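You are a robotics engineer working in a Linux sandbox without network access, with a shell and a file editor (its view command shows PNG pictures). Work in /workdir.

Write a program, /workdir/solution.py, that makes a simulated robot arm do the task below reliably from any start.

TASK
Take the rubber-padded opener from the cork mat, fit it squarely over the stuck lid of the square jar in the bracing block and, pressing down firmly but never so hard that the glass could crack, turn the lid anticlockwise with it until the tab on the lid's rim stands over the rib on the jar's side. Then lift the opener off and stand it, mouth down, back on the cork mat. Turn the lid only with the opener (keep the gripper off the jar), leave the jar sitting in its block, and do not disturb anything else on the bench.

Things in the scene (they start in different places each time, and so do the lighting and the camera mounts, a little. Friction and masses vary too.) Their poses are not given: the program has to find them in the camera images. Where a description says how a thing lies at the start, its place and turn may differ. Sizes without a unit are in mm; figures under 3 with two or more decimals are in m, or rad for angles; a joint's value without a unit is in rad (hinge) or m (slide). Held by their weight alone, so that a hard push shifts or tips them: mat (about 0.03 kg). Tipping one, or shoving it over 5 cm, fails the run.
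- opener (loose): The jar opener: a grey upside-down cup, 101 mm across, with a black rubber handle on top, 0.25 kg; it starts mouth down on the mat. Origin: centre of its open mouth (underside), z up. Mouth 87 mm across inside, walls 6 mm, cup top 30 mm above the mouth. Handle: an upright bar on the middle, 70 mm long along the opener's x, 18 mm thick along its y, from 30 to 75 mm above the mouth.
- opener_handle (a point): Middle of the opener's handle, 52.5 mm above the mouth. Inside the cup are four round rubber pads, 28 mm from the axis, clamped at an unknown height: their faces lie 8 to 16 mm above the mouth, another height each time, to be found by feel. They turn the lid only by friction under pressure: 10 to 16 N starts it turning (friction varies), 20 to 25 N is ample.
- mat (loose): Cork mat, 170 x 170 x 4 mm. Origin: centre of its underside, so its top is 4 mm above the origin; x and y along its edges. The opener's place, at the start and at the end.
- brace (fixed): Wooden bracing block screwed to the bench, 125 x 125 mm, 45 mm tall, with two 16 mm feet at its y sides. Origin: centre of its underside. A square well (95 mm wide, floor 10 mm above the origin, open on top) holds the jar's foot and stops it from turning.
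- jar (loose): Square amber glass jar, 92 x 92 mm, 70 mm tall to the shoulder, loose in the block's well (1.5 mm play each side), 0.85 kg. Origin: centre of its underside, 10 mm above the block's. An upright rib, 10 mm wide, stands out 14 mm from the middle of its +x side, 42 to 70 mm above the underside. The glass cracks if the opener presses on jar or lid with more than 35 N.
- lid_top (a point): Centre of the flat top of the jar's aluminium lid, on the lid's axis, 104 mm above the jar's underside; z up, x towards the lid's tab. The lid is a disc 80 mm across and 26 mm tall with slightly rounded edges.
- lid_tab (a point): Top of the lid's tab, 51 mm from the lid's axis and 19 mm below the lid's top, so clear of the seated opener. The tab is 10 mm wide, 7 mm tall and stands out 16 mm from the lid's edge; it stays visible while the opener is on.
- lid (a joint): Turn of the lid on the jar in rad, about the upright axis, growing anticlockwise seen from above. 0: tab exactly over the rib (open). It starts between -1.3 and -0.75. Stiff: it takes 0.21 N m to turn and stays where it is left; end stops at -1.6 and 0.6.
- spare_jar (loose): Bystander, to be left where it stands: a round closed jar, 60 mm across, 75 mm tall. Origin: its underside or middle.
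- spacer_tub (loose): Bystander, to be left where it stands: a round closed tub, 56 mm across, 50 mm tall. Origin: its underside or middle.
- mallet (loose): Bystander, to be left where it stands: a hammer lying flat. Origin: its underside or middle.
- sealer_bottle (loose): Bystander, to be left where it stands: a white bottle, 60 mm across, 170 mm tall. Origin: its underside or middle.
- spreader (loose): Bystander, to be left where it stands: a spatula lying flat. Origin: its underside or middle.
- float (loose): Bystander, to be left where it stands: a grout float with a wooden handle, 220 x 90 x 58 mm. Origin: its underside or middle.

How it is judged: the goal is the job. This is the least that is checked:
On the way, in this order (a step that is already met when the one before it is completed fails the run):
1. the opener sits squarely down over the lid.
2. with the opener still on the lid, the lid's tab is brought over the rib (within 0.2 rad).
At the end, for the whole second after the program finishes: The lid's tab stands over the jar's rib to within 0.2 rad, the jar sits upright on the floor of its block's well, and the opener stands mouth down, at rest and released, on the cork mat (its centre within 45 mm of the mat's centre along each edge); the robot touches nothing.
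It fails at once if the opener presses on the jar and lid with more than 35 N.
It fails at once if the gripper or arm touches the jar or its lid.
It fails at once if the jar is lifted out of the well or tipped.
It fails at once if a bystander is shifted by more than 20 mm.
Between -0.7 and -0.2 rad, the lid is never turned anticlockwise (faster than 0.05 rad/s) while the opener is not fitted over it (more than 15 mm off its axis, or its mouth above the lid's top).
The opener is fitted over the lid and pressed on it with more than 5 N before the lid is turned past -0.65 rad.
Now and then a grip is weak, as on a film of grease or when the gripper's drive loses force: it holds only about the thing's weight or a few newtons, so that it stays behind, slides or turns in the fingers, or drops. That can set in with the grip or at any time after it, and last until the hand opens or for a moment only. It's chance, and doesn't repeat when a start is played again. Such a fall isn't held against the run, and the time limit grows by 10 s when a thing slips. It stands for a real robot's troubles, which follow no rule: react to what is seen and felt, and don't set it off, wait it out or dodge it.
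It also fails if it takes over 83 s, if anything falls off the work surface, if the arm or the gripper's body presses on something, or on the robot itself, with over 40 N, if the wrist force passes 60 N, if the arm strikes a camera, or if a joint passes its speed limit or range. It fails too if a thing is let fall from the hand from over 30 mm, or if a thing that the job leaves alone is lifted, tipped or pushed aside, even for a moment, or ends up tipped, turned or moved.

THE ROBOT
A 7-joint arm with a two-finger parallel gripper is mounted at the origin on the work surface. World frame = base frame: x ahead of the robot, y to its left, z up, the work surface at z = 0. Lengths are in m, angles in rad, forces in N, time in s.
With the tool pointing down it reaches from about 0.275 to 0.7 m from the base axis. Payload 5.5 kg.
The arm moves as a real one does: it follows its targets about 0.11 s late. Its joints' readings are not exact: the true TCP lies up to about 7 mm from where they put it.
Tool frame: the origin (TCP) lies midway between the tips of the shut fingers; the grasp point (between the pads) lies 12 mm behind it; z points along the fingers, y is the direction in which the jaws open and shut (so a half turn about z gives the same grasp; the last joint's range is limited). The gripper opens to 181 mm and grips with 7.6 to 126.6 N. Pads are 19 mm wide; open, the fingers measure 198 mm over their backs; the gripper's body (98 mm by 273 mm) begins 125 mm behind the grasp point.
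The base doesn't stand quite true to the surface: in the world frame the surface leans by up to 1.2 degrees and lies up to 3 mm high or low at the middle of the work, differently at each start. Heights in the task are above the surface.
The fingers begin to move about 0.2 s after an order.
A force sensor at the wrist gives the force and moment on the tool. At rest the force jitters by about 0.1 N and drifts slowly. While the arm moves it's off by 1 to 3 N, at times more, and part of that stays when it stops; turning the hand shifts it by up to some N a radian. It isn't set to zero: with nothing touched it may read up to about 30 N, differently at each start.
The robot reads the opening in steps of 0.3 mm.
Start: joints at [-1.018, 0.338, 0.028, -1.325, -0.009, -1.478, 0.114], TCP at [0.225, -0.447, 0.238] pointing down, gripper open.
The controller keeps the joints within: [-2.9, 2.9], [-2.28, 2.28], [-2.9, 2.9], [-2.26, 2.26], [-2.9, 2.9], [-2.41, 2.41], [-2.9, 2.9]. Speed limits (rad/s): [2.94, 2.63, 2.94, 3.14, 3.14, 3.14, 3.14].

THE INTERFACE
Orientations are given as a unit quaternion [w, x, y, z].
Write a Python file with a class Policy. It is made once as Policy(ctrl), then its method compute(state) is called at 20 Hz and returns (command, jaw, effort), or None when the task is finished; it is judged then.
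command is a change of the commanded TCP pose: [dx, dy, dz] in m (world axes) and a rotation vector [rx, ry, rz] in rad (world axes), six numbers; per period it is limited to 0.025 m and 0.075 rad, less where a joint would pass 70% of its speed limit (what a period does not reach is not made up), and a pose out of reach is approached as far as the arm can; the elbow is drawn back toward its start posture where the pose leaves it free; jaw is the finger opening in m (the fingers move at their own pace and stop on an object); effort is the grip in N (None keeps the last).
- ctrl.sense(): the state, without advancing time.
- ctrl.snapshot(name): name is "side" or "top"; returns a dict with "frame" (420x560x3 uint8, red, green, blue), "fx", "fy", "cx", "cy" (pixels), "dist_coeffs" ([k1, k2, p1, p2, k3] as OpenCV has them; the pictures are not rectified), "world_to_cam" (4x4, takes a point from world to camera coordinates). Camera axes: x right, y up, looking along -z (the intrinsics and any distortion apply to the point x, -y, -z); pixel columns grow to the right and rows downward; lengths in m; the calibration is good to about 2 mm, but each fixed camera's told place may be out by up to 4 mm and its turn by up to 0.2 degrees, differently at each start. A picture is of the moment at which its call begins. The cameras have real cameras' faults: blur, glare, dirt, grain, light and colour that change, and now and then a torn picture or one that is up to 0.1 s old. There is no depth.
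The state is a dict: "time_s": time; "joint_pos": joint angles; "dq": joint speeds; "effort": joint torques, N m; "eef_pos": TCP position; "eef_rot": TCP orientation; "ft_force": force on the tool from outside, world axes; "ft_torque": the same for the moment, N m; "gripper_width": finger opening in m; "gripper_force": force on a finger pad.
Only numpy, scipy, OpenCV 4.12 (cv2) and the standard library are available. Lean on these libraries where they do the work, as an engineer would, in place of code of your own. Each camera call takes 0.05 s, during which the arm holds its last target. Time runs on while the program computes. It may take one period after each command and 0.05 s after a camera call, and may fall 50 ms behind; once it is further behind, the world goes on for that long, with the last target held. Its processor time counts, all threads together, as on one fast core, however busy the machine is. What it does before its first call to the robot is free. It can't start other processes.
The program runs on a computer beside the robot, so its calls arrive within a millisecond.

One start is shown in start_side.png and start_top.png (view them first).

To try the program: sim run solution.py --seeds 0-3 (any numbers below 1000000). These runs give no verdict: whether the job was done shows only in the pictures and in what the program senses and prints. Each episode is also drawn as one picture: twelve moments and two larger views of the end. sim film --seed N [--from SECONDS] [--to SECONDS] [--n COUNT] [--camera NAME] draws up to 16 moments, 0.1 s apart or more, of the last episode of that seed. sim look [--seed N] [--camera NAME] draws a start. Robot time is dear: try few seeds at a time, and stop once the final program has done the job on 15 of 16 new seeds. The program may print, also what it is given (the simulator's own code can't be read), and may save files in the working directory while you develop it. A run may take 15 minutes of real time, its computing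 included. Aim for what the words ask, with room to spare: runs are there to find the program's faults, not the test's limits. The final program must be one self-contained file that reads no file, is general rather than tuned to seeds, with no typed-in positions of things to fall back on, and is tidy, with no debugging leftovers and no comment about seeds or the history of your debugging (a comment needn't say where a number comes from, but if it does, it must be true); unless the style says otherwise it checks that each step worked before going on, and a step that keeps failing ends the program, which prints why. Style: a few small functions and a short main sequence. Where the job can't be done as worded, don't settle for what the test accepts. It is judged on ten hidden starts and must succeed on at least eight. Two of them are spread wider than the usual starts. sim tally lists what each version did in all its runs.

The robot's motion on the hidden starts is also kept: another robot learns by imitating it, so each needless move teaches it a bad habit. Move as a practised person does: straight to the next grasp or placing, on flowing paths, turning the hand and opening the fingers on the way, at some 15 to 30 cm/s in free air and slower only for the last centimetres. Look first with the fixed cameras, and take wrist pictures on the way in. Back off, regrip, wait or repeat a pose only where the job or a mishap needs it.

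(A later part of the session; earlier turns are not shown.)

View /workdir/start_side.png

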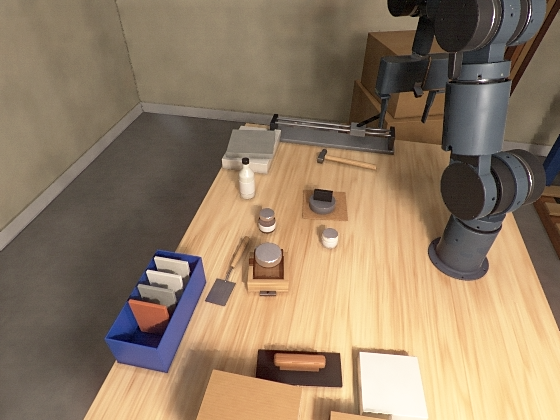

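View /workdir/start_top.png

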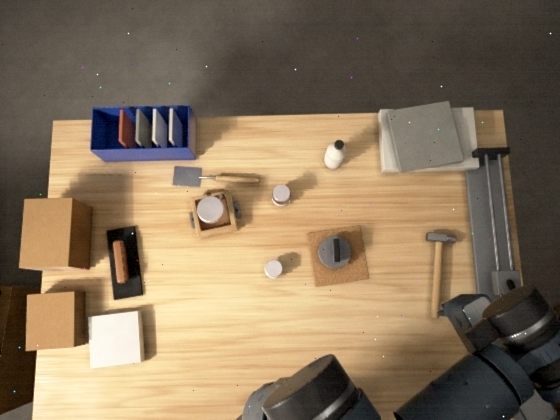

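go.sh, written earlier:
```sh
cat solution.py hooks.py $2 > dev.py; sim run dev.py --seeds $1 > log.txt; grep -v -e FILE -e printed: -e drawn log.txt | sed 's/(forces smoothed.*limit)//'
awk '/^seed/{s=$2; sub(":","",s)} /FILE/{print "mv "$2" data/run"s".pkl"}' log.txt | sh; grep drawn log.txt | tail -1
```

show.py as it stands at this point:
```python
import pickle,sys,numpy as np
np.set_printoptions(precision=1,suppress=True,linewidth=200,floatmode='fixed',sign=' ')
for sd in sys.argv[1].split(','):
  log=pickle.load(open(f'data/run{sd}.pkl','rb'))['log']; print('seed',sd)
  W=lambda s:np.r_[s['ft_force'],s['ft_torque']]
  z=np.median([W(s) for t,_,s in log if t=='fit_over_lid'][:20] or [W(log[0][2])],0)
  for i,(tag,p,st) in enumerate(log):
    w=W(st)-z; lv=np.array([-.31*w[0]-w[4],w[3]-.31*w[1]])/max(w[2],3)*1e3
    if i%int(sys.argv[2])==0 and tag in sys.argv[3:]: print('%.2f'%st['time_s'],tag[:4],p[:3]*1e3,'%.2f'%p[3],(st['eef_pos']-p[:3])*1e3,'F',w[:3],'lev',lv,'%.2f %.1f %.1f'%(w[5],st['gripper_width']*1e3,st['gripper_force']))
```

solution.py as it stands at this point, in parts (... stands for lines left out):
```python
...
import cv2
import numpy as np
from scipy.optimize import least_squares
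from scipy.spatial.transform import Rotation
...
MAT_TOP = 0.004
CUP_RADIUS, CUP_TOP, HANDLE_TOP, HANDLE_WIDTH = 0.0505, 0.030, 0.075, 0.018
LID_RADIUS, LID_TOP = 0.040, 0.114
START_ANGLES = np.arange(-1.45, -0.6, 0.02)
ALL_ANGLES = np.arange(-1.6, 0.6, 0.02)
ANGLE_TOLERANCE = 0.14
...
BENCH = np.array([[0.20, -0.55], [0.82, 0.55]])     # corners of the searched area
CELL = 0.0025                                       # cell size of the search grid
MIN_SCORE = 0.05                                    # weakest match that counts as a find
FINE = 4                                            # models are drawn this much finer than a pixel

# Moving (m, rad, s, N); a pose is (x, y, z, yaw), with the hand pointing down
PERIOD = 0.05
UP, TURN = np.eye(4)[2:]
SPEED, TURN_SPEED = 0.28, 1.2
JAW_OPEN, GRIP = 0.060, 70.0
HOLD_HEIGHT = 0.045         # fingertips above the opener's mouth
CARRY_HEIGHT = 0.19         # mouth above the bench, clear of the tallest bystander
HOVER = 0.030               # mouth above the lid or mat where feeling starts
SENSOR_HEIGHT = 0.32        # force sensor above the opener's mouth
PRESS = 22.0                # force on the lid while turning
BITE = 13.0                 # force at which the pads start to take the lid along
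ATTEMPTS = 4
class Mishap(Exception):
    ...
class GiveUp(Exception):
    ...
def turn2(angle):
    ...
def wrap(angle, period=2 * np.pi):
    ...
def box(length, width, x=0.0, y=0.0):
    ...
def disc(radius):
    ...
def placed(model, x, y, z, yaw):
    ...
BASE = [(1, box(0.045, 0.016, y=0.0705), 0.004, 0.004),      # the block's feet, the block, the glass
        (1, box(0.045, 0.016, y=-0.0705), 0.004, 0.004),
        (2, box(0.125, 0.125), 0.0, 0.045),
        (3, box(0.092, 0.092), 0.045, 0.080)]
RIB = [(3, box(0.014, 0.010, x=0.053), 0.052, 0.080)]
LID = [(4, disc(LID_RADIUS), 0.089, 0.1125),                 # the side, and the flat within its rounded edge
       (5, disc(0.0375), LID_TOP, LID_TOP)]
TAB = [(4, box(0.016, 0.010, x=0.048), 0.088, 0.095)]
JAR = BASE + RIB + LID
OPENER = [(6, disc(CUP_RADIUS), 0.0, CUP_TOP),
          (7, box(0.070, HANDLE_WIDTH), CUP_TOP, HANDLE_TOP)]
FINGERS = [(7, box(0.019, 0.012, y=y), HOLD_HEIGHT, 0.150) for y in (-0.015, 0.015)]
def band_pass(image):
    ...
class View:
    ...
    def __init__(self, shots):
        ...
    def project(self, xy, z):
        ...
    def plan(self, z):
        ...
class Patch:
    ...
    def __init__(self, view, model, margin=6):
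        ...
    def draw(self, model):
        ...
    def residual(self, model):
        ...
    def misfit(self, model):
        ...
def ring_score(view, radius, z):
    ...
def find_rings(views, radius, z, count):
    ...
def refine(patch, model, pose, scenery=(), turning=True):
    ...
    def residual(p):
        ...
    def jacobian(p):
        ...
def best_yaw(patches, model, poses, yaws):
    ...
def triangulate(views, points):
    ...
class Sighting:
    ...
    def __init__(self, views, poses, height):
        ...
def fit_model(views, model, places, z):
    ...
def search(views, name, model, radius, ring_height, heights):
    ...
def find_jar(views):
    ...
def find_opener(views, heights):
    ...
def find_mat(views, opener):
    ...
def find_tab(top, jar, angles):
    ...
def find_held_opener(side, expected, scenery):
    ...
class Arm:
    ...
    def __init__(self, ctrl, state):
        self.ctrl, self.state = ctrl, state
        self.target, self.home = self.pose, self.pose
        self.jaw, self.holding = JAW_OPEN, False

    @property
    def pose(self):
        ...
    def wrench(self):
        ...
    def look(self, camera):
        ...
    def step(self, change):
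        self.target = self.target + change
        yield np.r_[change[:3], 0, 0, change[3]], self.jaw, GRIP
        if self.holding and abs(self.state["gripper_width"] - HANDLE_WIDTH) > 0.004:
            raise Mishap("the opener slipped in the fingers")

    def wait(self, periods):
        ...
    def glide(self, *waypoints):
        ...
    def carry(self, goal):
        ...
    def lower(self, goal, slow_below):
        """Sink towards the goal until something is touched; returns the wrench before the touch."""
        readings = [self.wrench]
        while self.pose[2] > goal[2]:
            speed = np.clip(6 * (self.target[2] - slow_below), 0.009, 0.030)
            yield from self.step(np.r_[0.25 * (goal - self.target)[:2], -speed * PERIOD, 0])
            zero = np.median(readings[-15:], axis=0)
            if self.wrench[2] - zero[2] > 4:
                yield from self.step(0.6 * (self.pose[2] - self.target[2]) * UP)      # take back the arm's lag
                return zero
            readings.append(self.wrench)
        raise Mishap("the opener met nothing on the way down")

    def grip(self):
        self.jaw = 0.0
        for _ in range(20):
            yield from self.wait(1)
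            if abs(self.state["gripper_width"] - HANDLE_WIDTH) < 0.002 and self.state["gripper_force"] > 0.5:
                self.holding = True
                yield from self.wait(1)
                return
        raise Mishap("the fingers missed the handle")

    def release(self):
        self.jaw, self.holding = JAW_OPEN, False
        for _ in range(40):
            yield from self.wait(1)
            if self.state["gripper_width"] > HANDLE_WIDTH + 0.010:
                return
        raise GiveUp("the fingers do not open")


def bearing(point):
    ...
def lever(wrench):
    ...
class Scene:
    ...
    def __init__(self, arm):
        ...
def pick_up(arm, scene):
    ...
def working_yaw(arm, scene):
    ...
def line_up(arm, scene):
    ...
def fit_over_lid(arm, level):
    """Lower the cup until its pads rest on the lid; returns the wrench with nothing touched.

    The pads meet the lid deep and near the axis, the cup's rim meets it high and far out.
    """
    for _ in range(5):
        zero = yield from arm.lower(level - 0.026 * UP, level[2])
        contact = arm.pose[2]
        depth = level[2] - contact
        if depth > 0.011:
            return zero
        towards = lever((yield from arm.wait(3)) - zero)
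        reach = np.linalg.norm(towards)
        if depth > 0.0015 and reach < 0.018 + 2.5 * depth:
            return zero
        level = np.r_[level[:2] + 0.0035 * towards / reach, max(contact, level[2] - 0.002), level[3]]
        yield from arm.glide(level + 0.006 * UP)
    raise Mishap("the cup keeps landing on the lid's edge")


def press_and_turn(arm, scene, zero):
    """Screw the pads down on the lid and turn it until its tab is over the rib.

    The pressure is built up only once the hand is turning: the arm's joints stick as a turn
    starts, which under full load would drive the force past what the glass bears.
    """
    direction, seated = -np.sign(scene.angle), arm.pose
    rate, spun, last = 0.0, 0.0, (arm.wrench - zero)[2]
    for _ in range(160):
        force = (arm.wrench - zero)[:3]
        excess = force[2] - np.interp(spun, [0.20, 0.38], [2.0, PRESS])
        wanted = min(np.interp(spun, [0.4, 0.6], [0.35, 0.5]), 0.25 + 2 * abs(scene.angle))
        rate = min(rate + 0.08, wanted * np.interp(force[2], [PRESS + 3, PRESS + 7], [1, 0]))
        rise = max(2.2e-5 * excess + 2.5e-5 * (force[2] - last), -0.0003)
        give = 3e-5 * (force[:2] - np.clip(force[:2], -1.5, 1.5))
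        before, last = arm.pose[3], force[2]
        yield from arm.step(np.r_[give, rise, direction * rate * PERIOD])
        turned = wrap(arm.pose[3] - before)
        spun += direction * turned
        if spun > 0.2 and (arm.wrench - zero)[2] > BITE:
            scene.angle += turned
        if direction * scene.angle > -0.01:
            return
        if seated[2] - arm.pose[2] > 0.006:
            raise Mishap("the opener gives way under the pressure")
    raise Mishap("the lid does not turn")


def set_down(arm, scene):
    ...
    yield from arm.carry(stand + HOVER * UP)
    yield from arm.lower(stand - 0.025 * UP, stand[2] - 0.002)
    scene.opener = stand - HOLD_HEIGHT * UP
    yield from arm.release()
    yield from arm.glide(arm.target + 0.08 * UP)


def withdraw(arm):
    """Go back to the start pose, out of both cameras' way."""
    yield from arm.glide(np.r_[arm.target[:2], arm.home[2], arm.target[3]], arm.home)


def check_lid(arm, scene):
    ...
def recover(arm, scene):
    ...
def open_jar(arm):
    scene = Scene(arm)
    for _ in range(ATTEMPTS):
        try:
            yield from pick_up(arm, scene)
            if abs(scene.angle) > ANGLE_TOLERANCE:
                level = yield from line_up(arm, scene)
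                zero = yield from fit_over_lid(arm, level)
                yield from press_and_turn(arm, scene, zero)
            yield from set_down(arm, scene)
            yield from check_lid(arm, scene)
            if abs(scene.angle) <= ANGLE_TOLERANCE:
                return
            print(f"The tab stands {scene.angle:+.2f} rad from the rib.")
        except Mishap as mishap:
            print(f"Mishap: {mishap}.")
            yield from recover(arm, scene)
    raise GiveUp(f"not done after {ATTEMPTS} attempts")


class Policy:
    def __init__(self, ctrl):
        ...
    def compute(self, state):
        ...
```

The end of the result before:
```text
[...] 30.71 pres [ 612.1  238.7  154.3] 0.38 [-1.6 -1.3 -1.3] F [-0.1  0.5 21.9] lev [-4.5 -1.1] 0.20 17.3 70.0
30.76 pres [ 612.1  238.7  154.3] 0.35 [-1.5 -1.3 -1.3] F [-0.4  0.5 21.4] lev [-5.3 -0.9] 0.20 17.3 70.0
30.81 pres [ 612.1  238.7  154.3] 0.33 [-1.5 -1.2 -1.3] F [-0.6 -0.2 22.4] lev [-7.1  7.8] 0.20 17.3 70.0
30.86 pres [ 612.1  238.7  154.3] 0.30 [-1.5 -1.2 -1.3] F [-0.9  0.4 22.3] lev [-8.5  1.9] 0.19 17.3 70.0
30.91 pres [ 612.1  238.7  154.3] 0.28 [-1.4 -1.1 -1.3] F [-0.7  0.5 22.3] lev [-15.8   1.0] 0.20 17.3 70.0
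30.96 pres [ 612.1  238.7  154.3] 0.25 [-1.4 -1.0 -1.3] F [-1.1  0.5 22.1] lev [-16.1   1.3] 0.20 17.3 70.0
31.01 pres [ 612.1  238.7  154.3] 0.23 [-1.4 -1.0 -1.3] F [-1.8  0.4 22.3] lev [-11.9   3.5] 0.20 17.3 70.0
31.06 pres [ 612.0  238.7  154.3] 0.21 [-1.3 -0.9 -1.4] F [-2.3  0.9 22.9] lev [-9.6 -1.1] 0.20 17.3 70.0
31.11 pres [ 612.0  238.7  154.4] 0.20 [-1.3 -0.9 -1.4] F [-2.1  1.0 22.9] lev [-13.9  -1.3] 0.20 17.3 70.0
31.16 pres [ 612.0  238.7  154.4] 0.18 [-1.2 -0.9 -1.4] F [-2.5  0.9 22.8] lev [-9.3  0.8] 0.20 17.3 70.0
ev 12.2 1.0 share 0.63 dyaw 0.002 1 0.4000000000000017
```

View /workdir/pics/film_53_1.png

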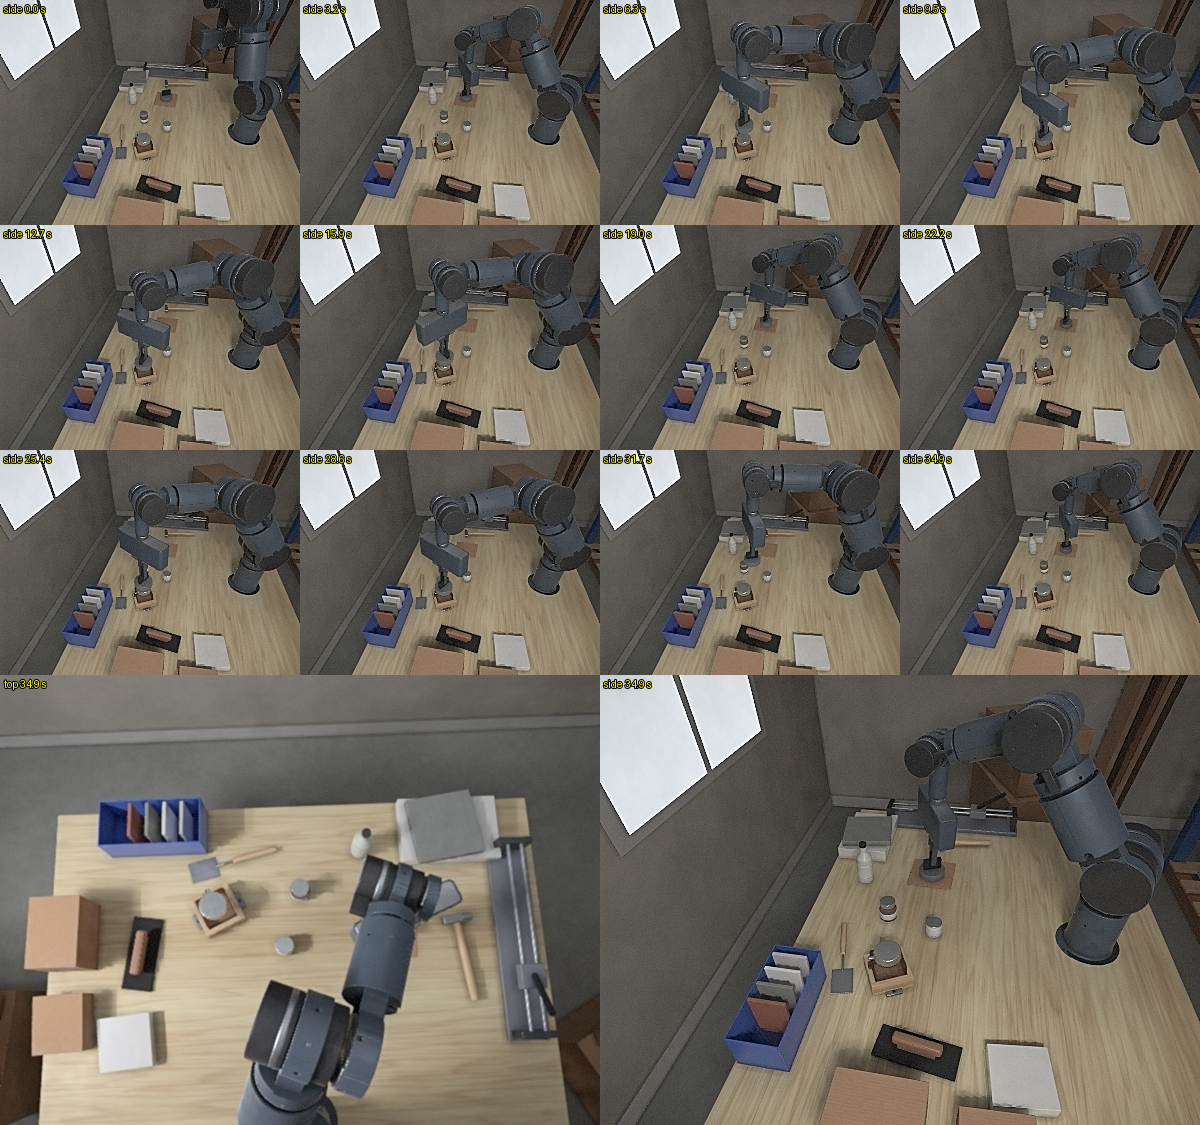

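```bash
cd /workdir; python3 show.py 1 1 set_down | tail -12; python3 show.py 1 1 set_down | awk '$1>19.2&&$1<20.4';  python3 show.py 1 1 fit_over_lid | awk '$1>8.0&&$1<10.2'; python3 show.py 1 1 pick_up | awk '$1>2.8&&$1<4'
```

```text
34.81 set_ [ 539.6 -270.3   65.3] 0.18 [ 0.7  1.5  3.4] F [ 0.6 -0.1 -0.2] lev [-64.6  41.8] -0.02 17.3 69.9
34.86 set_ [ 539.6 -270.3   63.8] 0.18 [ 0.9  1.6  3.4] F [ 0.8 -0.7 -0.3] lev [-77.7  93.0] -0.02 17.3 69.9
34.91 set_ [ 539.6 -270.3   62.3] 0.18 [ 1.0  1.7  3.4] F [ 0.7 -0.5  0.0] lev [-72.6  72.3] -0.02 17.3 69.9
34.96 set_ [ 539.6 -270.3   60.8] 0.18 [ 1.0  1.7  3.4] F [ 0.5 -0.6  0.2] lev [-52.3  84.4] -0.02 17.3 69.9
35.01 set_ [ 539.6 -270.3   59.3] 0.18 [ 0.9  1.5  3.4] F [ 0.2 -0.8  0.1] lev [-20.1 106.4] -0.03 17.3 69.9
35.06 set_ [ 539.6 -270.3   57.8] 0.18 [ 0.8  1.2  3.4] F [ 0.7 -0.3 -0.2] lev [-78.8  56.6] -0.02 17.3 69.9
35.11 set_ [ 539.6 -270.3   56.3] 0.18 [ 0.6  0.8  3.4] F [ 0.5 -0.3  0.3] lev [-55.9  54.4] -0.03 17.3 69.9
35.16 set_ [ 539.6 -270.3   54.8] 0.18 [ 0.5  0.5  3.4] F [ 0.4 -0.8  0.0] lev [-40.8 104.8] -0.02 17.3 69.9
35.21 set_ [ 539.6 -270.3   53.8] 0.18 [ 0.3  0.3  2.9] F [ 0.3 -0.5 -0.2] lev [-29.6  69.0] -0.01 17.3 69.9
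35.26 set_ [ 539.6 -270.3   53.0] 0.18 [ 0.7  0.2  2.5] F [  4.7   6.6  23.9] lev [-28.7 -12.8] -0.02 17.3 69.9
35.31 set_ [ 539.6 -270.3   54.5] 0.18 [ 0.9  0.3  0.7] F [-3.6  9.4 48.2] lev [ -6.6 -11.5] -0.02 17.3 70.0
35.36 set_ [ 539.6 -270.3   54.5] 0.18 [ 0.9  0.3  0.7] F [-6.2 11.7 51.2] lev [ -5.0 -12.8] -0.03 17.3 70.0
19.23 set_ [ 539.6 -270.3   65.3] 1.14 [ 0.2 -0.0  3.5] F [ 0.2 -0.1 -0.1] lev [-19.6   9.9] 0.02 17.3 69.9
19.27 set_ [ 539.6 -270.3   63.8] 1.14 [ 0.2 -0.1  3.5] F [ 0.5 -0.1 -0.3] lev [-47.4   6.5] 0.01 17.3 69.9
19.32 set_ [ 539.6 -270.3   62.3] 1.14 [ 0.2 -0.2  3.5] F [ 0.2 -0.2 -0.2] lev [-14.3  22.0] 0.01 17.3 69.9
19.38 set_ [ 539.6 -270.3   60.8] 1.14 [ 0.2 -0.2  3.5] F [ 0.2 -0.2 -0.1] lev [-12.7  18.6] 0.01 17.3 69.9
19.43 set_ [ 539.6 -270.3   59.3] 1.14 [ 0.1 -0.3  3.5] F [ 0.4  0.0  0.1] lev [-40.4   0.1] 0.02 17.3 69.9
19.48 set_ [ 539.6 -270.3   57.8] 1.14 [ 0.1 -0.3  3.5] F [ 0.1 -0.0 -0.2] lev [ 2.7  4.7] 0.01 17.3 69.9
19.52 set_ [ 539.6 -270.3   56.3] 1.14 [ 0.1 -0.3  3.4] F [ 0.1 -0.3 -0.3] lev [  2.7  34.3] 0.01 17.3 69.9
19.57 set_ [ 539.6 -270.3   54.8] 1.14 [ 0.1 -0.3  3.4] F [ 0.2  0.2 -0.1] lev [-15.7 -20.0] 0.01 17.3 69.9
19.62 set_ [ 539.6 -270.3   53.8] 1.14 [ 0.1 -0.3  3.0] F [-0.2 -0.0 -0.1] lev [ 22.5   4.9] 0.01 17.3 69.9
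19.68 set_ [ 539.6 -270.3   53.0] 1.14 [ 0.0 -0.3  2.3] F [-0.5 -0.1 -0.0] lev [ 59.3   9.7] 0.02 17.3 69.9
19.73 set_ [ 539.6 -270.3   52.5] 1.14 [-0.1 -0.2  1.6] F [-0.2  0.2 -0.4] lev [ 27.9 -16.4] 0.01 17.3 69.9
19.77 set_ [ 539.6 -270.3   52.1] 1.14 [-0.0 -0.4  1.4] F [ 0.8 -2.2  8.9] lev [-24.6  46.0] 0.01 17.3 70.0
19.82 set_ [ 539.6 -270.3   52.9] 1.14 [ 0.1 -0.7  0.3] F [ 0.5 -1.1 13.0] lev [-28.0  34.0] 0.01 17.3 70.1
19.88 set_ [ 539.6 -270.3   52.9] 1.14 [ 0.2 -0.9  0.2] F [ 0.5 -0.5 15.2] lev [-27.9  29.4] -0.01 17.3 70.2
19.93 set_ [ 539.6 -270.3   52.9] 1.14 [ 0.3 -0.9  0.1] F [-1.1 -0.2 16.3] lev [-25.3  31.0] -0.01 17.3 70.2
19.98 set_ [ 539.6 -270.3   52.9] 1.14 [ 0.3 -1.0  0.1] F [-3.9  1.3 21.1] lev [-15.8  25.0] -0.03 17.3 70.3
20.02 set_ [ 539.6 -270.3   52.9] 1.14 [ 0.4 -1.0  0.0] F [-6.0  4.6 36.3] lev [-6.9  9.0] -0.02 17.3 70.3
20.07 set_ [ 539.6 -270.3   52.9] 1.14 [ 0.2 -0.7 -0.5] F [ 0.9 -0.5  3.8] lev [-30.7  27.8] 0.02 22.2 0.0
20.12 set_ [ 539.6 -270.3   52.9] 1.14 [-0.3 -0.3 -1.0] F [-0.1  0.3  3.1] lev [ 27.4 -27.7] 0.01 30.7 0.0
20.18 set_ [ 539.6 -270.3   53.2] 1.14 [-0.5 -0.0 -1.6] F [-0.1  0.4  2.9] lev [ 25.5 -34.8] 0.02 40.9 0.0
20.23 set_ [ 539.6 -270.3   54.8] 1.14 [-0.6  0.0 -3.4] F [ 0.1  0.4  2.8] lev [  3.8 -39.6] 0.02 51.7 0.0
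20.27 set_ [ 539.6 -270.3   58.6] 1.14 [-0.4 -0.0 -7.2] F [ 0.1  0.3  2.2] lev [  0.8 -33.7] 0.02 56.9 0.0
20.32 set_ [ 539.6 -270.3   65.3] 1.14 [ -0.7   0.1 -13.4] F [ 1.8 -0.6  1.5] lev [-109.6   34.1] 0.02 58.9 0.0
20.38 set_ [ 539.6 -270.3   74.8] 1.14 [ -3.9   1.3 -20.8] F [-0.0 -0.1 -0.0] lev [  6.4  14.5] 0.02 59.5 0.0
8.03 fit_ [ 610.5  240.9  170.1] 0.98 [ 0.1 -0.3  3.2] F [ 0.0  0.5 -0.0] lev [ -2.5 -53.8] -0.01 17.3 69.9
8.07 fit_ [ 610.5  240.9  169.1] 0.98 [ 0.1 -0.3  2.8] F [-0.1  0.4 -0.0] lev [ 16.3 -36.3] 0.00 17.3 69.9
8.12 fit_ [ 610.5  240.9  168.5] 0.98 [ 0.0 -0.4  2.1] F [ 0.5  0.1 -0.2] lev [-53.9  -9.5] 0.00 17.3 69.9
8.18 fit_ [ 610.5  240.9  168.0] 0.98 [-0.0 -0.4  1.6] F [ 0.2  0.2 -0.1] lev [-17.5 -22.6] -0.00 17.3 69.9
8.22 fit_ [ 610.5  240.9  167.5] 0.98 [-0.0 -0.4  1.3] F [-0.0  0.1 -0.1] lev [  3.6 -10.5] -0.00 17.3 69.9
8.28 fit_ [ 610.5  240.9  167.1] 0.98 [ 0.0 -0.4  1.3] F [-0.2  0.2 -0.1] lev [ 16.2 -16.8] 0.00 17.3 69.9
8.32 fit_ [ 610.5  240.9  166.6] 0.98 [ 0.1 -0.3  1.3] F [ 0.1  0.2  0.0] lev [ -6.7 -20.2] -0.00 17.3 69.9
8.38 fit_ [ 610.5  240.9  166.2] 0.98 [ 0.2 -0.2  1.4] F [ 0.0  0.1  0.3] lev [-1.6 -6.2] -0.00 17.3 69.9
8.43 fit_ [ 610.5  240.9  165.7] 0.98 [ 0.2 -0.2  1.4] F [ 0.1 -0.0 -0.1] lev [-6.7  3.4] -0.00 17.3 69.9
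8.47 fit_ [ 610.5  240.9  165.3] 0.98 [ 0.2 -0.2  1.4] F [ 0.2  0.1 -0.2] lev [-22.0 -11.8] -0.00 17.3 69.9
8.53 fit_ [ 610.5  240.9  164.8] 0.98 [ 0.1 -0.2  1.4] F [ 0.0  0.2 -0.2] lev [ -0.9 -17.3] 0.00 17.3 69.9
8.57 fit_ [ 610.5  240.9  164.4] 0.98 [ 0.1 -0.3  1.4] F [ 0.1  0.0 -0.2] lev [-9.7 -0.7] -0.01 17.3 69.9
8.62 fit_ [ 610.5  240.9  163.9] 0.98 [ 0.1 -0.3  1.4] F [ 0.3  0.1  0.0] lev [-29.4  -8.1] 0.01 17.3 69.9
8.68 fit_ [ 610.5  240.9  163.5] 0.98 [ 0.1 -0.3  1.3] F [-0.0  0.1 -0.2] lev [ 2.1 -8.6] -0.01 17.3 69.9
8.72 fit_ [ 610.5  240.9  163.0] 0.98 [ 0.1 -0.3  1.3] F [ 0.2  0.1 -0.1] lev [-17.3 -14.8] -0.00 17.3 69.9
8.78 fit_ [ 610.5  240.9  162.6] 0.98 [ 0.1 -0.3  1.3] F [ 0.1  0.1 -0.3] lev [-9.8 -7.8] 0.01 17.3 69.9
8.82 fit_ [ 610.5  240.9  162.1] 0.98 [ 0.1 -0.3  1.3] F [ 0.1 -0.1  0.0] lev [-6.8  5.0] -0.00 17.3 69.9
8.88 fit_ [ 610.5  240.9  161.7] 0.98 [ 0.1 -0.3  1.3] F [ 0.0  0.0  0.1] lev [-0.2 -2.9] 0.00 17.3 69.9
8.93 fit_ [ 610.5  240.9  161.2] 0.98 [ 0.1 -0.3  1.3] F [-0.2  0.1 -0.1] lev [ 26.1 -11.3] -0.00 17.3 69.9
8.97 fit_ [ 610.5  240.9  160.8] 0.98 [ 0.1 -0.3  1.3] F [-0.2  0.1 -0.3] lev [18.7 -9.0] 0.00 17.3 69.9
9.03 fit_ [ 610.5  240.9  160.3] 0.98 [ 0.1 -0.3  1.3] F [ 0.1 -0.0 -0.3] lev [-14.4   3.2] -0.00 17.3 69.9
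9.07 fit_ [ 610.5  240.9  159.9] 0.98 [ 0.1 -0.3  1.3] F [ 0.0 -0.1 -0.2] lev [-1.6  6.1] -0.00 17.3 69.9
9.12 fit_ [ 610.5  240.9  159.4] 0.98 [ 0.1 -0.3  1.3] F [-0.1  0.2 -0.0] lev [  7.8 -15.3] 0.00 17.3 69.9
9.18 fit_ [ 610.5  240.9  159.0] 0.98 [ 0.1 -0.3  1.3] F [ 0.0  0.3  2.0] lev [-16.5 -14.4] -0.01 17.3 69.9
9.22 fit_ [ 610.5  240.9  158.5] 0.98 [ 0.1 -0.2  1.4] F [-0.6  0.9  5.3] lev [  2.3 -34.3] -0.01 17.3 69.9
9.28 fit_ [ 610.5  240.9  159.4] 0.98 [ 0.2 -0.2  0.3] F [-1.2  1.2  6.9] lev [ 20.8 -40.1] -0.02 17.3 69.9
9.32 fit_ [ 610.5  240.9  159.4] 0.98 [ 0.0 -0.4  0.1] F [ 1.5 -1.1 -0.6] lev [ 19.6 -38.5] -0.00 17.3 69.9
9.38 fit_ [ 610.5  240.9  159.4] 0.98 [-0.1 -0.6 -0.1] F [ 1.2 -1.2  0.3] lev [ 24.2  38.9] 0.01 17.3 69.9
9.43 fit_ [ 610.5  240.9  159.4] 0.98 [-0.3 -0.8 -0.3] F [ 1.8 -0.6  0.2] lev [ 19.3 -34.0] 0.01 17.3 69.9
9.47 fit_ [ 610.6  240.9  159.7] 0.98 [-0.6 -0.9 -0.9] F [ 1.7 -0.8  0.4] lev [ 3.5 -8.9] 0.01 17.3 69.9
9.53 fit_ [ 610.9  240.9  160.7] 0.98 [-1.1 -1.0 -2.2] F [ 1.8 -0.8  0.2] lev [20.2 -8.0] 0.01 17.3 69.9
9.57 fit_ [ 611.5  241.0  162.7] 0.98 [-1.9 -1.1 -4.3] F [ 0.8 -1.2 -0.1] lev [48.6 -3.8] 0.01 17.3 69.9
9.62 fit_ [ 612.2  241.1  165.1] 0.98 [-2.5 -1.1 -6.2] F [ 1.3 -0.7 -1.4] lev [ 6.2 -8.8] -0.00 17.3 69.9
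9.68 fit_ [ 613.0  241.1  167.6] 0.98 [-3.1 -1.3 -6.7] F [-0.1  0.2 -1.1] lev [-19.7 -19.0] 0.00 17.3 69.9
9.72 fit_ [ 613.6  241.2  169.5] 0.98 [-2.6 -1.5 -5.7] F [ 0.1 -0.3 -0.3] lev [-25.6  30.4] 0.01 17.3 69.9
9.78 fit_ [ 613.9  241.2  170.6] 0.98 [-1.5 -1.4 -3.8] F [ 0.0 -0.2  0.8] lev [  9.5  12.3] 0.00 17.3 69.9
9.82 fit_ [ 614.0  241.2  170.9] 0.98 [-0.4 -1.3 -1.8] F [ 0.6  0.2  0.9] lev [-47.6 -17.4] -0.00 17.3 69.9
9.88 fit_ [ 614.0  241.2  169.4] 0.98 [ 0.3 -1.3  0.9] F [ 0.5 -0.5  0.9] lev [-33.9  21.6] -0.01 17.3 69.9
9.93 fit_ [ 614.0  241.2  168.0] 0.98 [ 0.4 -1.0  2.2] F [ 0.5  0.0 -0.0] lev [-19.2  -8.9] -0.00 17.3 69.9
9.97 fit_ [ 614.0  241.2  167.1] 0.98 [ 0.2 -0.6  2.9] F [ 0.3  0.1 -0.3] lev [-14.3 -12.7] -0.00 17.3 69.9
10.03 fit_ [ 614.0  241.2  166.4] 0.98 [-0.1 -0.1  3.3] F [ 0.1 -0.1 -0.3] lev [-9.5  3.8] 0.00 17.3 69.9
10.07 fit_ [ 614.0  241.2  166.0] 0.98 [ 0.3  0.7  3.5] F [ 0.2 -0.2 -0.1] lev [-35.9  11.0] -0.00 17.3 69.9
10.12 fit_ [ 614.0  241.2  165.5] 0.98 [ 1.2  1.8  3.7] F [ 0.8  0.3  0.8] lev [-60.9 -18.8] 0.00 17.3 69.9
10.18 fit_ [ 614.0  241.2  165.1] 0.98 [ 1.3  2.2  3.4] F [ 0.5  0.7  0.3] lev [-36.2 -49.9] -0.01 17.3 69.9
2.83 pick [ 541.4 -285.4   75.2] 0.47 [  5.7   3.7  29.4] F [ 0.5 -0.1  3.0] lev [-49.5  31.9] -0.03 59.8 0.0
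2.88 pick [ 541.4 -285.4   65.7] 0.47 [  4.5   2.9  26.3] F [ 0.1  0.5  1.7] lev [-17.8 -42.7] -0.02 59.8 0.0
2.92 pick [ 541.4 -285.4   59.0] 0.47 [  3.5   2.3  21.3] F [-0.2 -0.4  1.7] lev [ 18.4  51.0] -0.02 59.8 0.0
2.98 pick [ 541.4 -285.4   55.2] 0.47 [  2.7   2.0  15.3] F [-0.5 -0.1  0.6] lev [ 56.2  27.2] -0.03 59.8 0.0
3.02 pick [ 541.4 -285.4   53.7] 0.47 [ 2.1  1.7  9.5] F [ 0.6 -0.5  0.9] lev [-63.0  68.4] -0.02 59.8 0.0
3.08 pick [ 541.4 -285.4   53.3] 0.47 [ 1.7  1.1  5.1] F [ 0.3 -0.0  0.8] lev [-25.6  29.7] -0.03 59.8 0.0
3.12 pick [ 541.4 -285.4   53.3] 0.47 [ 1.4  0.0  2.8] F [ 0.3 -0.7  1.9] lev [-33.7  73.2] -0.03 59.8 0.0
3.17 pick [ 541.4 -285.4   53.3] 0.47 [ 1.1 -0.2  1.9] F [ 0.7 -0.2  2.1] lev [-63.8  35.4] -0.02 59.8 0.0
3.23 pick [ 541.4 -285.4   53.3] 0.47 [ 0.6 -0.1  1.6] F [ 0.8 -0.1  2.3] lev [-80.1  29.9] -0.03 59.8 0.0
3.27 pick [ 541.4 -285.4   53.3] 0.47 [-0.1 -0.0  1.5] F [ 0.7 -0.1  2.5] lev [-68.1  20.8] -0.03 59.8 0.0
3.33 pick [ 541.4 -285.4   53.3] 0.47 [-0.7  0.2  1.2] F [ 0.4 -0.0  2.7] lev [-30.5  16.6] -0.03 55.3 0.0
3.38 pick [ 541.4 -285.4   53.3] 0.47 [-1.5  0.5  0.7] F [ 0.3 -0.1  2.6] lev [-21.5  24.1] -0.03 46.4 0.0
3.42 pick [ 541.4 -285.4   53.3] 0.47 [-2.3  0.9  0.1] F [ 0.3  0.4  2.2] lev [-40.4 -17.9] -0.03 36.3 0.0
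3.48 pick [ 541.4 -285.4   53.3] 0.47 [-2.3  0.7 -0.2] F [ 0.5 -1.3  2.9] lev [-37.9  33.8] -0.04 25.8 0.6
3.52 pick [ 541.4 -285.4   53.3] 0.47 [-1.8  0.5 -0.2] F [-1.4 -0.3  3.5] lev [-11.0 100.3] 0.00 17.3 70.0
3.58 pick [ 541.4 -285.4   53.3] 0.47 [-1.3  0.4 -0.1] F [ 0.4  0.1  1.7] lev [-103.8   55.1] -0.00 17.3 69.9
```

```bash
cd /workdir; cat > ed.py <<'E'
s=open('solution.py').read()
def between(a,b,new):
    global s
    i=s.index(a); j=s.index(b,i); s=s[:i]+new+s[j:]
def rep(a,b):
    global s
    assert a in s,a
    s=s.replace(a,b)
def save(): open('solution.py','w').write(s)
E
python3 - <<'E'
from ed import *
rep("JAW_OPEN, GRIP = 0.060, 70.0","JAW_OPEN = 0.060\nFIRM_GRIP, LIGHT_GRIP = 70.0, 9.0")
rep("self.jaw, self.holding = JAW_OPEN, False\n\n    @property","self.jaw, self.effort, self.holding = JAW_OPEN, FIRM_GRIP, False\n\n    @property")
rep("self.jaw, GRIP","self.jaw, self.effort")
rep("        self.jaw = 0.0\n","        self.jaw, self.effort = 0.0, FIRM_GRIP\n")
rep("""> 4:
                yield from self.step(0.6 * (self.pose[2] - self.target[2]) * UP)      # take back the arm's lag
""","""> 3:
""")
rep('''    def grip(self):''','''    def halt(self, share):
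        """Take back a share of the height by which the target has run ahead of the hand."""
        yield from self.step(share * (self.pose[2] - self.target[2]) * UP)

    def grip(self):''')
between("    for _ in range(5):\n        zero","def withdraw",'''    top = level[2] + 0.003
    for _ in range(5):
        zero = yield from arm.lower(level - 0.026 * UP, top)
        contact = arm.pose[2]
        depth = level[2] - contact
        if depth > 0.012:
            return zero
        yield from arm.halt(0.6 if depth > -0.004 else 1.0)
        towards = lever(arm.wrench - zero + 2 * ((yield from arm.wait(2)) - zero))
        reach = np.linalg.norm(towards)
        if depth > 0.002 and reach < 0.018 + 2 * depth:
            return zero
        level = np.r_[level[:2] + 0.0035 * towards / reach, max(contact, level[2] - 0.002), level[3]]
        top = contact + 0.005
        yield from arm.step((top - arm.target[2]) * UP)
        yield from arm.glide(np.r_[level[:2], top, level[3]])
    raise Mishap("the cup keeps landing on the lid's edge")


def start_turning(arm, zero, direction):
    """Get the hand turning with the pads just off the lid; returns the wrench that then stands for no load.

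    The arm's joints stick as a turn starts and the hand dips by some millimetres,
    which under pressure would crack the glass.
    """
    twists = [zero[5]]
    for tick in range(16):
        load = (arm.wrench - zero)[2]
        if load < 2:
            twists.append(arm.wrench[5])
        rise = 0.0016 if tick < 3 else 6e-5 * max(load - 2, 0)
        rate = np.interp(tick, [1, 5, 11, 15], [0, 0.65, 0.65, 0.3])
        yield from arm.step(rise * UP + direction * rate * PERIOD * TURN)
    return np.r_[zero[:5], np.mean(twists[-3:])]


def press_and_turn(arm, scene, zero):
    """Press the turning pads on the lid, giving way sideways, until its tab is over the rib."""
    direction, seated = -np.sign(scene.angle), arm.pose
    zero = yield from start_turning(arm, zero, direction)
    rate = 0.3
    load = last = arm.wrench - zero
    while direction * scene.angle < -0.02:
        dragging = load[2] > BITE or (load[2] > 5 and abs(load[5]) > 0.8 * LID_TORQUE)
        rate = min(rate + 0.02, 0.5 if dragging else 0.3, 0.2 + 2 * abs(scene.angle),
                   np.interp(load[2], [PRESS + 3, PRESS + 7], [0.5, 0]))
        rise = max(2.2e-5 * (load[2] - PRESS) + 2.5e-5 * (load[2] - last[2]), -0.00035)
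        give = 3e-5 * (load[:2] - np.clip(load[:2], -1.5, 1.5))
        before = arm.pose[3]
        yield from arm.step(np.r_[give, rise, direction * rate * PERIOD])
        load, last = arm.wrench - zero, load
        scene.angle += dragging * wrap(arm.pose[3] - before)
        if seated[2] - arm.pose[2] > 0.006 or abs(arm.state["joint_pos"][6]) > 2.8:
            raise Mishap("the opener does not take the pressure")


def set_down(arm, scene):
    """Stand the opener in the middle of the mat, with a grip that yields if it lands early."""
    yaw = np.clip(arm.target[3], bearing(scene.mat) - 1.6, bearing(scene.mat) + 1.6)
    stand = np.r_[scene.mat, yaw] + HOLD_HEIGHT * UP
    yield from arm.carry(stand + HOVER * UP)
    arm.effort = LIGHT_GRIP
    yield from arm.lower(stand - 0.020 * UP, stand[2])
    scene.opener = stand - HOLD_HEIGHT * UP
    arm.jaw = JAW_OPEN
    yield from arm.halt(1.0)
    yield from arm.release()
    yield from arm.glide(arm.target + 0.08 * UP)


''')
between("BITE =","ATTEMPTS","BITE = 16.0                 # force above which the pads surely take the lid along\nLID_TORQUE = 0.21\n")
save()
E
cat > stat.py <<'E'
E
rm stat.py; cat > summ.py <<'E'
import pickle,sys,numpy as np
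for sd in sys.argv[1:]:
  log=pickle.load(open(f'data/run{sd}.pkl','rb'))['log']
  F=lambda tag:np.array([s['ft_force'] for t,_,s in log if t==tag]); z=np.median(F('fit_over_lid')[:15],0)
  p=F('press_and_turn')-z; sdn=F('set_down')[25:]
  g=[s['gripper_force'] for t,_,s in log if t in('line_up','fit_over_lid','press_and_turn')]
  print(sd,'seat %.0f turn %.0f lat %.0f mat %.0f mingrip %.0f q7 %.1f'%((F('fit_over_lid')-z)[:,2].max(),p[:,2].max(),np.linalg.norm(p[:,:2],axis=1).max(),(sdn-np.median(sdn,0))[:,2].max(),min(g),max(abs(s['joint_pos'][6]) for _,_,s in log)))
E
sh go.sh 1-5; python3 summ.py 1 2 3 4 5; python3 show.py 1,3,4 1 press_and_turn | awk '/seed/{n=0} {n++} n<36&&(n%2||n>16)'
```

```text
seed 1: ran (38.94 s, 1.39 s of it while the program computed)
  peaks : {'wrist_N': 21.44, 'joint_speed': 0.23}
    find_opener [ 0.5414 -0.2854  0.0083  0.4693]
    find_jar [0.6122 0.241  0.008  0.4319]
    find_tab -1.0699999999999996
    held err [ 2.6008 -0.9058  0.      0.    ]
    RIM lever [ 23.4303 -33.8637] [-2.2694  5.1864 30.4196  0.6295  0.0135  0.0294]
    depth 15.4
    find_tab 0.14000000000000146
    The tab stands +0.14 rad from the rib.
    held err [ 2.2111 -0.3371 -3.      0.    ]
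    depth 14.5
    find_tab -0.019999999999998685
    [('pick_up', 0.3), ('line_up', 3.6), ('fit_over_lid', 7.0), ('press_and_turn', 11.8), ('set_down', 16.4), ('pick_up', 21.9), ('line_up', 23.4), ('fit_over_lid', 26.7), ('press_and_turn', 30.0), ('set_down', 32.2)]
seed 2: ran (23.45 s, 0.95 s of it while the program computed)
  peaks : {'wrist_N': 21.98, 'joint_speed': 0.31}
    find_opener [0.5905 0.3503 0.003  2.4298]
    find_jar [ 0.6279 -0.2136 -0.0075  5.8704]
    find_tab -0.9099999999999995
    held err [0.1978 2.1757 0.     0.    ]
    depth 13.5
    find_tab 0.060000000000001386
    [('pick_up', 0.3), ('line_up', 5.3), ('fit_over_lid', 8.9), ('press_and_turn', 12.1), ('set_down', 16.2)]
seed 3: ran (5.08 s, 0.68 s of it while the program computed)
  peaks : {'wrist_N': 50.11, 'joint_speed': 0.44}
    find_opener [ 0.5711 -0.2944  0.001   0.8014]
    find_jar [ 0.5441  0.2538 -0.002   0.0783]
    find_tab -0.9299999999999995
    DEV ABORT: force
    [('pick_up', 0.3)]
seed 4: ran (21.27 s, 0.97 s of it while the program computed)
  peaks : {'wrist_N': 20.82, 'joint_speed': 0.22}
    find_opener [0.5268 0.1244 0.0011 2.1349]
    find_jar [ 0.5617 -0.2982 -0.0009  5.882 ]
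    find_tab -0.7699999999999994
    held err [-5.5002  2.0112  3.      0.    ]
    RIM lever [-7.8129 -3.4722] [-0.8181  1.9899 32.47    0.524   0.5155 -0.0098]
    depth 10.8
    find_tab -0.05999999999999872
    [('pick_up', 0.3), ('line_up', 4.6), ('fit_over_lid', 7.7), ('press_and_turn', 10.8), ('set_down', 14.5)]
seed 5: ran (21.56 s, 1.01 s of it while the program computed)
  peaks : {'wrist_N': 33.57, 'joint_speed': 0.23}
    find_opener [ 0.5334 -0.2497 -0.0034  2.6103]
    find_jar [0.4941 0.2782 0.0052 6.0731]
    find_tab -0.9899999999999995
    held err [0.9417 0.6831 6.     0.    ]
    depth 14.8
    find_tab 1.3322676295501878e-15
    [('pick_up', 0.3), ('line_up', 3.6), ('fit_over_lid', 7.0), ('press_and_turn', 10.5), ('set_down', 14.7)]
5 run
seed 5 drawn, picture: /workdir/pics/film_59_5.png
1 seat 11 turn 23 lat 6 mat 24 mingrip 70 q7 2.3
2 seat 9 turn 23 lat 11 mat 14 mingrip 70 q7 1.5
seed 1
11.87 pres [ 611.7  238.7  152.9] 0.98 [ 0.2 -0.4 -2.0] F [-0.2  0.4  8.6] lev [-12.0  13.1] -0.00 17.3 69.9
11.97 pres [ 611.7  238.7  154.9] 1.00 [-0.0 -0.4 -4.0] F [ 3.1  0.8  8.2] lev [-23.9  24.8] -0.08 17.3 69.9
12.07 pres [ 611.7  238.7  155.7] 1.06 [-1.1 -1.0 -4.7] F [ 5.1  2.7  8.6] lev [-18.5  22.9] -0.13 17.3 69.9
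12.17 pres [ 611.7  238.7  156.6] 1.12 [-1.9 -0.2 -5.8] F [ 4.9 -0.1 13.1] lev [-0.4 -2.4] -0.20 17.3 70.0
12.27 pres [ 611.7  238.7  158.2] 1.19 [-2.0  0.4 -7.3] F [ 5.4 -0.2 11.5] lev [-6.3 -2.5] -0.18 17.3 70.0
12.37 pres [ 611.7  238.7  158.9] 1.25 [-2.2  0.9 -7.3] F [ 3.4 -2.2  0.1] lev [ 39.1   9.5] -0.02 17.3 69.9
12.47 pres [ 611.7  238.7  158.9] 1.30 [-2.1  1.5 -6.3] F [ 1.2 -0.7  0.2] lev [ 35.1 -50.4] 0.02 17.3 69.9
12.57 pres [ 611.7  238.7  158.9] 1.34 [-1.4  2.1 -5.4] F [ 0.9 -1.0  0.2] lev [  4.5 -27.0] 0.03 17.3 69.9
12.62 pres [ 611.7  238.7  158.6] 1.35 [-1.1  2.3 -4.8] F [ 0.7 -0.7  0.3] lev [ -1.4 -31.5] 0.03 17.3 69.9
12.67 pres [ 611.7  238.7  158.2] 1.37 [-0.9  2.5 -4.2] F [ 0.3 -0.4  0.4] lev [ 17.9 -22.5] 0.04 17.3 69.9
12.72 pres [ 611.7  238.7  157.9] 1.38 [-0.9  2.5 -3.9] F [-0.1 -0.6  0.7] lev [ 53.5  15.5] 0.04 17.3 69.9
12.77 pres [ 611.7  238.7  157.5] 1.40 [-1.2  2.2 -3.9] F [-0.3 -0.6  0.3] lev [ 84.0  12.5] 0.05 17.3 69.9
12.82 pres [ 611.7  238.7  157.2] 1.41 [-1.4  1.7 -3.7] F [ 0.1  0.0 -0.4] lev [  5.1 -16.4] 0.05 17.3 69.9
12.87 pres [ 611.7  238.7  156.8] 1.43 [-1.5  1.3 -3.3] F [ 0.1 -0.0 -0.6] lev [-1.1 -6.7] 0.05 17.3 69.9
12.92 pres [ 611.7  238.7  156.5] 1.44 [-1.5  1.1 -2.5] F [ 0.2  0.2  0.1] lev [ -3.6 -24.4] 0.05 17.3 69.9
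12.97 pres [ 611.7  238.7  156.1] 1.46 [-1.4  0.9 -1.5] F [-0.0  0.3  0.2] lev [ 16.0 -36.0] 0.06 17.3 69.9
13.02 pres [ 611.7  238.7  155.8] 1.47 [-1.3  0.6 -0.7] F [-0.3 -0.4  0.1] lev [ 45.2  33.1] 0.06 17.3 69.9
13.07 pres [ 611.7  238.7  155.4] 1.49 [-1.3  0.1  0.0] F [-0.1  0.1  0.2] lev [ 24.0 -15.1] 0.06 17.3 69.9
13.12 pres [ 611.7  238.7  155.1] 1.50 [-1.3 -0.4  0.5] F [-0.7  0.1  0.3] lev [ 55.2 -36.6] 0.06 17.3 69.9
13.17 pres [ 611.7  238.7  154.7] 1.52 [-1.0 -0.6  0.7] F [-0.3  0.4  0.4] lev [ 43.8 -53.2] 0.06 17.3 69.9
13.22 pres [ 611.7  238.7  154.4] 1.53 [-0.7 -0.6  0.9] F [ 0.4 -0.2  0.4] lev [-20.1  17.1] 0.06 17.3 69.9
13.27 pres [ 611.7  238.7  154.0] 1.55 [-0.5 -0.6  0.9] F [ 0.3  0.6 -0.1] lev [-10.6 -68.9] 0.07 17.3 69.9
13.32 pres [ 611.7  238.7  153.7] 1.56 [-0.4 -0.5  0.9] F [ 0.1  0.5 -0.1] lev [  4.9 -64.6] 0.07 17.3 69.9
13.37 pres [ 611.7  238.7  153.3] 1.58 [-0.3 -0.5  0.9] F [ 0.0  0.3  0.2] lev [ 14.0 -34.1] 0.08 17.3 69.9
13.42 pres [ 611.7  238.7  153.0] 1.59 [-0.2 -0.5  0.9] F [-0.4 -0.2 -0.3] lev [ 51.8  10.8] 0.07 17.3 69.9
13.47 pres [ 611.7  238.7  152.6] 1.61 [-0.2 -0.4  1.0] F [-0.2 -0.2  0.1] lev [ 41.7  14.5] 0.08 17.3 69.9
seed 3
seed 4
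10.86 pres [ 566.9 -296.8  149.5] -0.99 [-0.1 -0.8 -2.9] F [  0.5   1.7  10.9] lev [-6.9  1.0] 0.01 17.3 68.9
10.96 pres [ 566.9 -296.8  151.7] -0.96 [-0.8 -0.9 -5.0] F [  5.5   1.2  11.1] lev [-15.1  -4.4] -0.02 17.3 68.9
11.06 pres [ 566.9 -296.8  152.6] -0.91 [-3.4 -2.1 -5.9] F [ 4.0  2.9  9.0] lev [ 16.8 -10.4] -0.08 17.3 68.9
11.16 pres [ 566.9 -296.8  153.6] -0.84 [-3.8 -2.6 -6.9] F [  1.3   0.8  10.3] lev [  5.3  10.0] -0.19 17.3 68.8
11.26 pres [ 566.9 -296.8  154.1] -0.78 [-3.4 -2.8 -6.6] F [-0.2  0.3  0.1] lev [ 21.3 -22.5] -0.03 17.3 68.9
11.36 pres [ 566.9 -296.8  154.1] -0.71 [-2.0 -3.4 -5.2] F [-0.5 -0.0 -0.1] lev [ 54.0   8.4] -0.03 17.3 68.9
11.46 pres [ 566.9 -296.8  154.1] -0.66 [-0.7 -3.7 -4.2] F [ 0.3  1.8  0.2] lev [-41.7   8.2] -0.06 17.3 68.9
11.56 pres [ 566.9 -296.8  154.1] -0.63 [-0.8 -3.5 -4.2] F [-0.4  1.0 -0.1] lev [ 24.1  15.4] -0.05 17.3 68.9
11.61 pres [ 566.9 -296.8  153.7] -0.61 [-0.9 -3.5 -3.9] F [-0.2  0.9  0.0] lev [  9.8  24.0] -0.07 17.3 68.9
11.66 pres [ 566.9 -296.8  153.4] -0.60 [-1.0 -3.5 -3.6] F [ 1.1  1.6  0.1] lev [-53.0 -10.6] -0.07 17.3 68.9
11.71 pres [ 566.9 -296.8  153.0] -0.58 [-1.3 -3.4 -3.5] F [ 1.0  1.6  0.1] lev [-44.2   4.2] -0.07 17.3 68.9
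11.76 pres [ 566.9 -296.8  152.7] -0.57 [-1.6 -3.3 -3.4] F [ 0.5  1.3 -0.3] lev [-8.6 -5.7] -0.08 17.3 68.9
11.81 pres [ 566.9 -296.8  152.3] -0.55 [-1.8 -3.0 -3.0] F [ 0.3 -0.3  0.2] lev [-28.9  31.8] -0.06 17.3 68.9
11.86 pres [ 566.9 -296.8  152.0] -0.54 [-1.6 -2.5 -2.4] F [-0.1 -0.5  0.1] lev [ 10.5  57.2] -0.06 17.3 68.9
11.91 pres [ 566.9 -296.8  151.6] -0.52 [-1.4 -1.8 -1.6] F [-0.2 -0.3  0.4] lev [ 34.1  46.1] -0.06 17.3 68.9
11.96 pres [ 566.9 -296.8  151.3] -0.51 [-1.2 -1.3 -0.8] F [ 0.3 -0.2  0.7] lev [-14.2  33.4] -0.07 17.3 68.9
12.01 pres [ 566.9 -296.8  150.9] -0.49 [-1.1 -0.9 -0.1] F [ 0.4 -0.5  0.4] lev [-25.9  62.5] -0.07 17.3 68.9
12.06 pres [ 566.9 -296.8  150.6] -0.48 [-1.2 -0.6  0.4] F [-0.0 -0.2  0.1] lev [ 12.2  26.9] -0.07 17.3 68.9
12.11 pres [ 566.9 -296.8  150.2] -0.46 [-1.4 -0.4  0.7] F [-0.4 -0.1 -0.0] lev [ 13.7  34.2] -0.08 17.3 68.9
12.16 pres [ 566.9 -296.8  149.9] -0.45 [-1.1 -0.4  0.9] F [ 0.1  0.1  0.3] lev [-5.1  6.7] -0.08 17.3 68.9
12.21 pres [ 566.9 -296.8  149.5] -0.43 [-0.8 -0.4  0.9] F [-0.0 -0.1  0.1] lev [ 17.1  18.2] -0.08 17.3 68.9
12.26 pres [ 566.9 -296.8  149.2] -0.42 [-0.6 -0.4  0.9] F [ 0.4  0.5  0.1] lev [-36.5 -43.4] -0.08 17.3 68.9
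12.31 pres [ 566.9 -296.8  148.8] -0.40 [-0.5 -0.4  0.9] F [ 0.0 -0.4  0.1] lev [  5.9  51.0] -0.08 17.3 68.9
12.36 pres [ 566.9 -296.8  148.5] -0.39 [-0.4 -0.3  0.9] F [ 0.5 -0.2  0.4] lev [-40.4  39.5] -0.09 17.3 68.9
12.41 pres [ 566.9 -296.8  148.1] -0.37 [-0.3 -0.3  1.0] F [ 0.2 -0.3  0.2] lev [-11.8  46.7] -0.09 17.3 68.9
12.46 pres [ 566.9 -296.8  147.8] -0.36 [-0.2 -0.3  1.0] F [ 0.3 -0.2 -0.0] lev [-27.3  38.1] -0.09 17.3 68.9
numpy/_core/fromnumeric.py:3860: RuntimeWarning: Mean of empty slice.
  return _methods._mean(a, axis=axis, dtype=dtype,
numpy/_core/_methods.py:144: RuntimeWarning: invalid value encountered in scalar divide
  ret = ret.dtype.type(ret / rcount)
Traceback (most recent call last):
  File "/workdir/summ.py", line 7, in <module>
    print(sd,'seat %.0f turn %.0f lat %.0f mat %.0f mingrip %.0f q7 %.1f'%((F('fit_over_lid')-z)[:,2].max(),p[:,2].max(),np.linalg.norm(p[:,:2],axis=1).max(),(sdn-np.median(sdn,0))[:,2].max(),min(g),max(abs(s['joint_pos'][6]) for _,_,s in log)))
                                                                           ~~~~~~~~~~~~~~~~~~~~~^^^^^
IndexError: too many indices for array: array is 1-dimensional, but 2 were indexed
```

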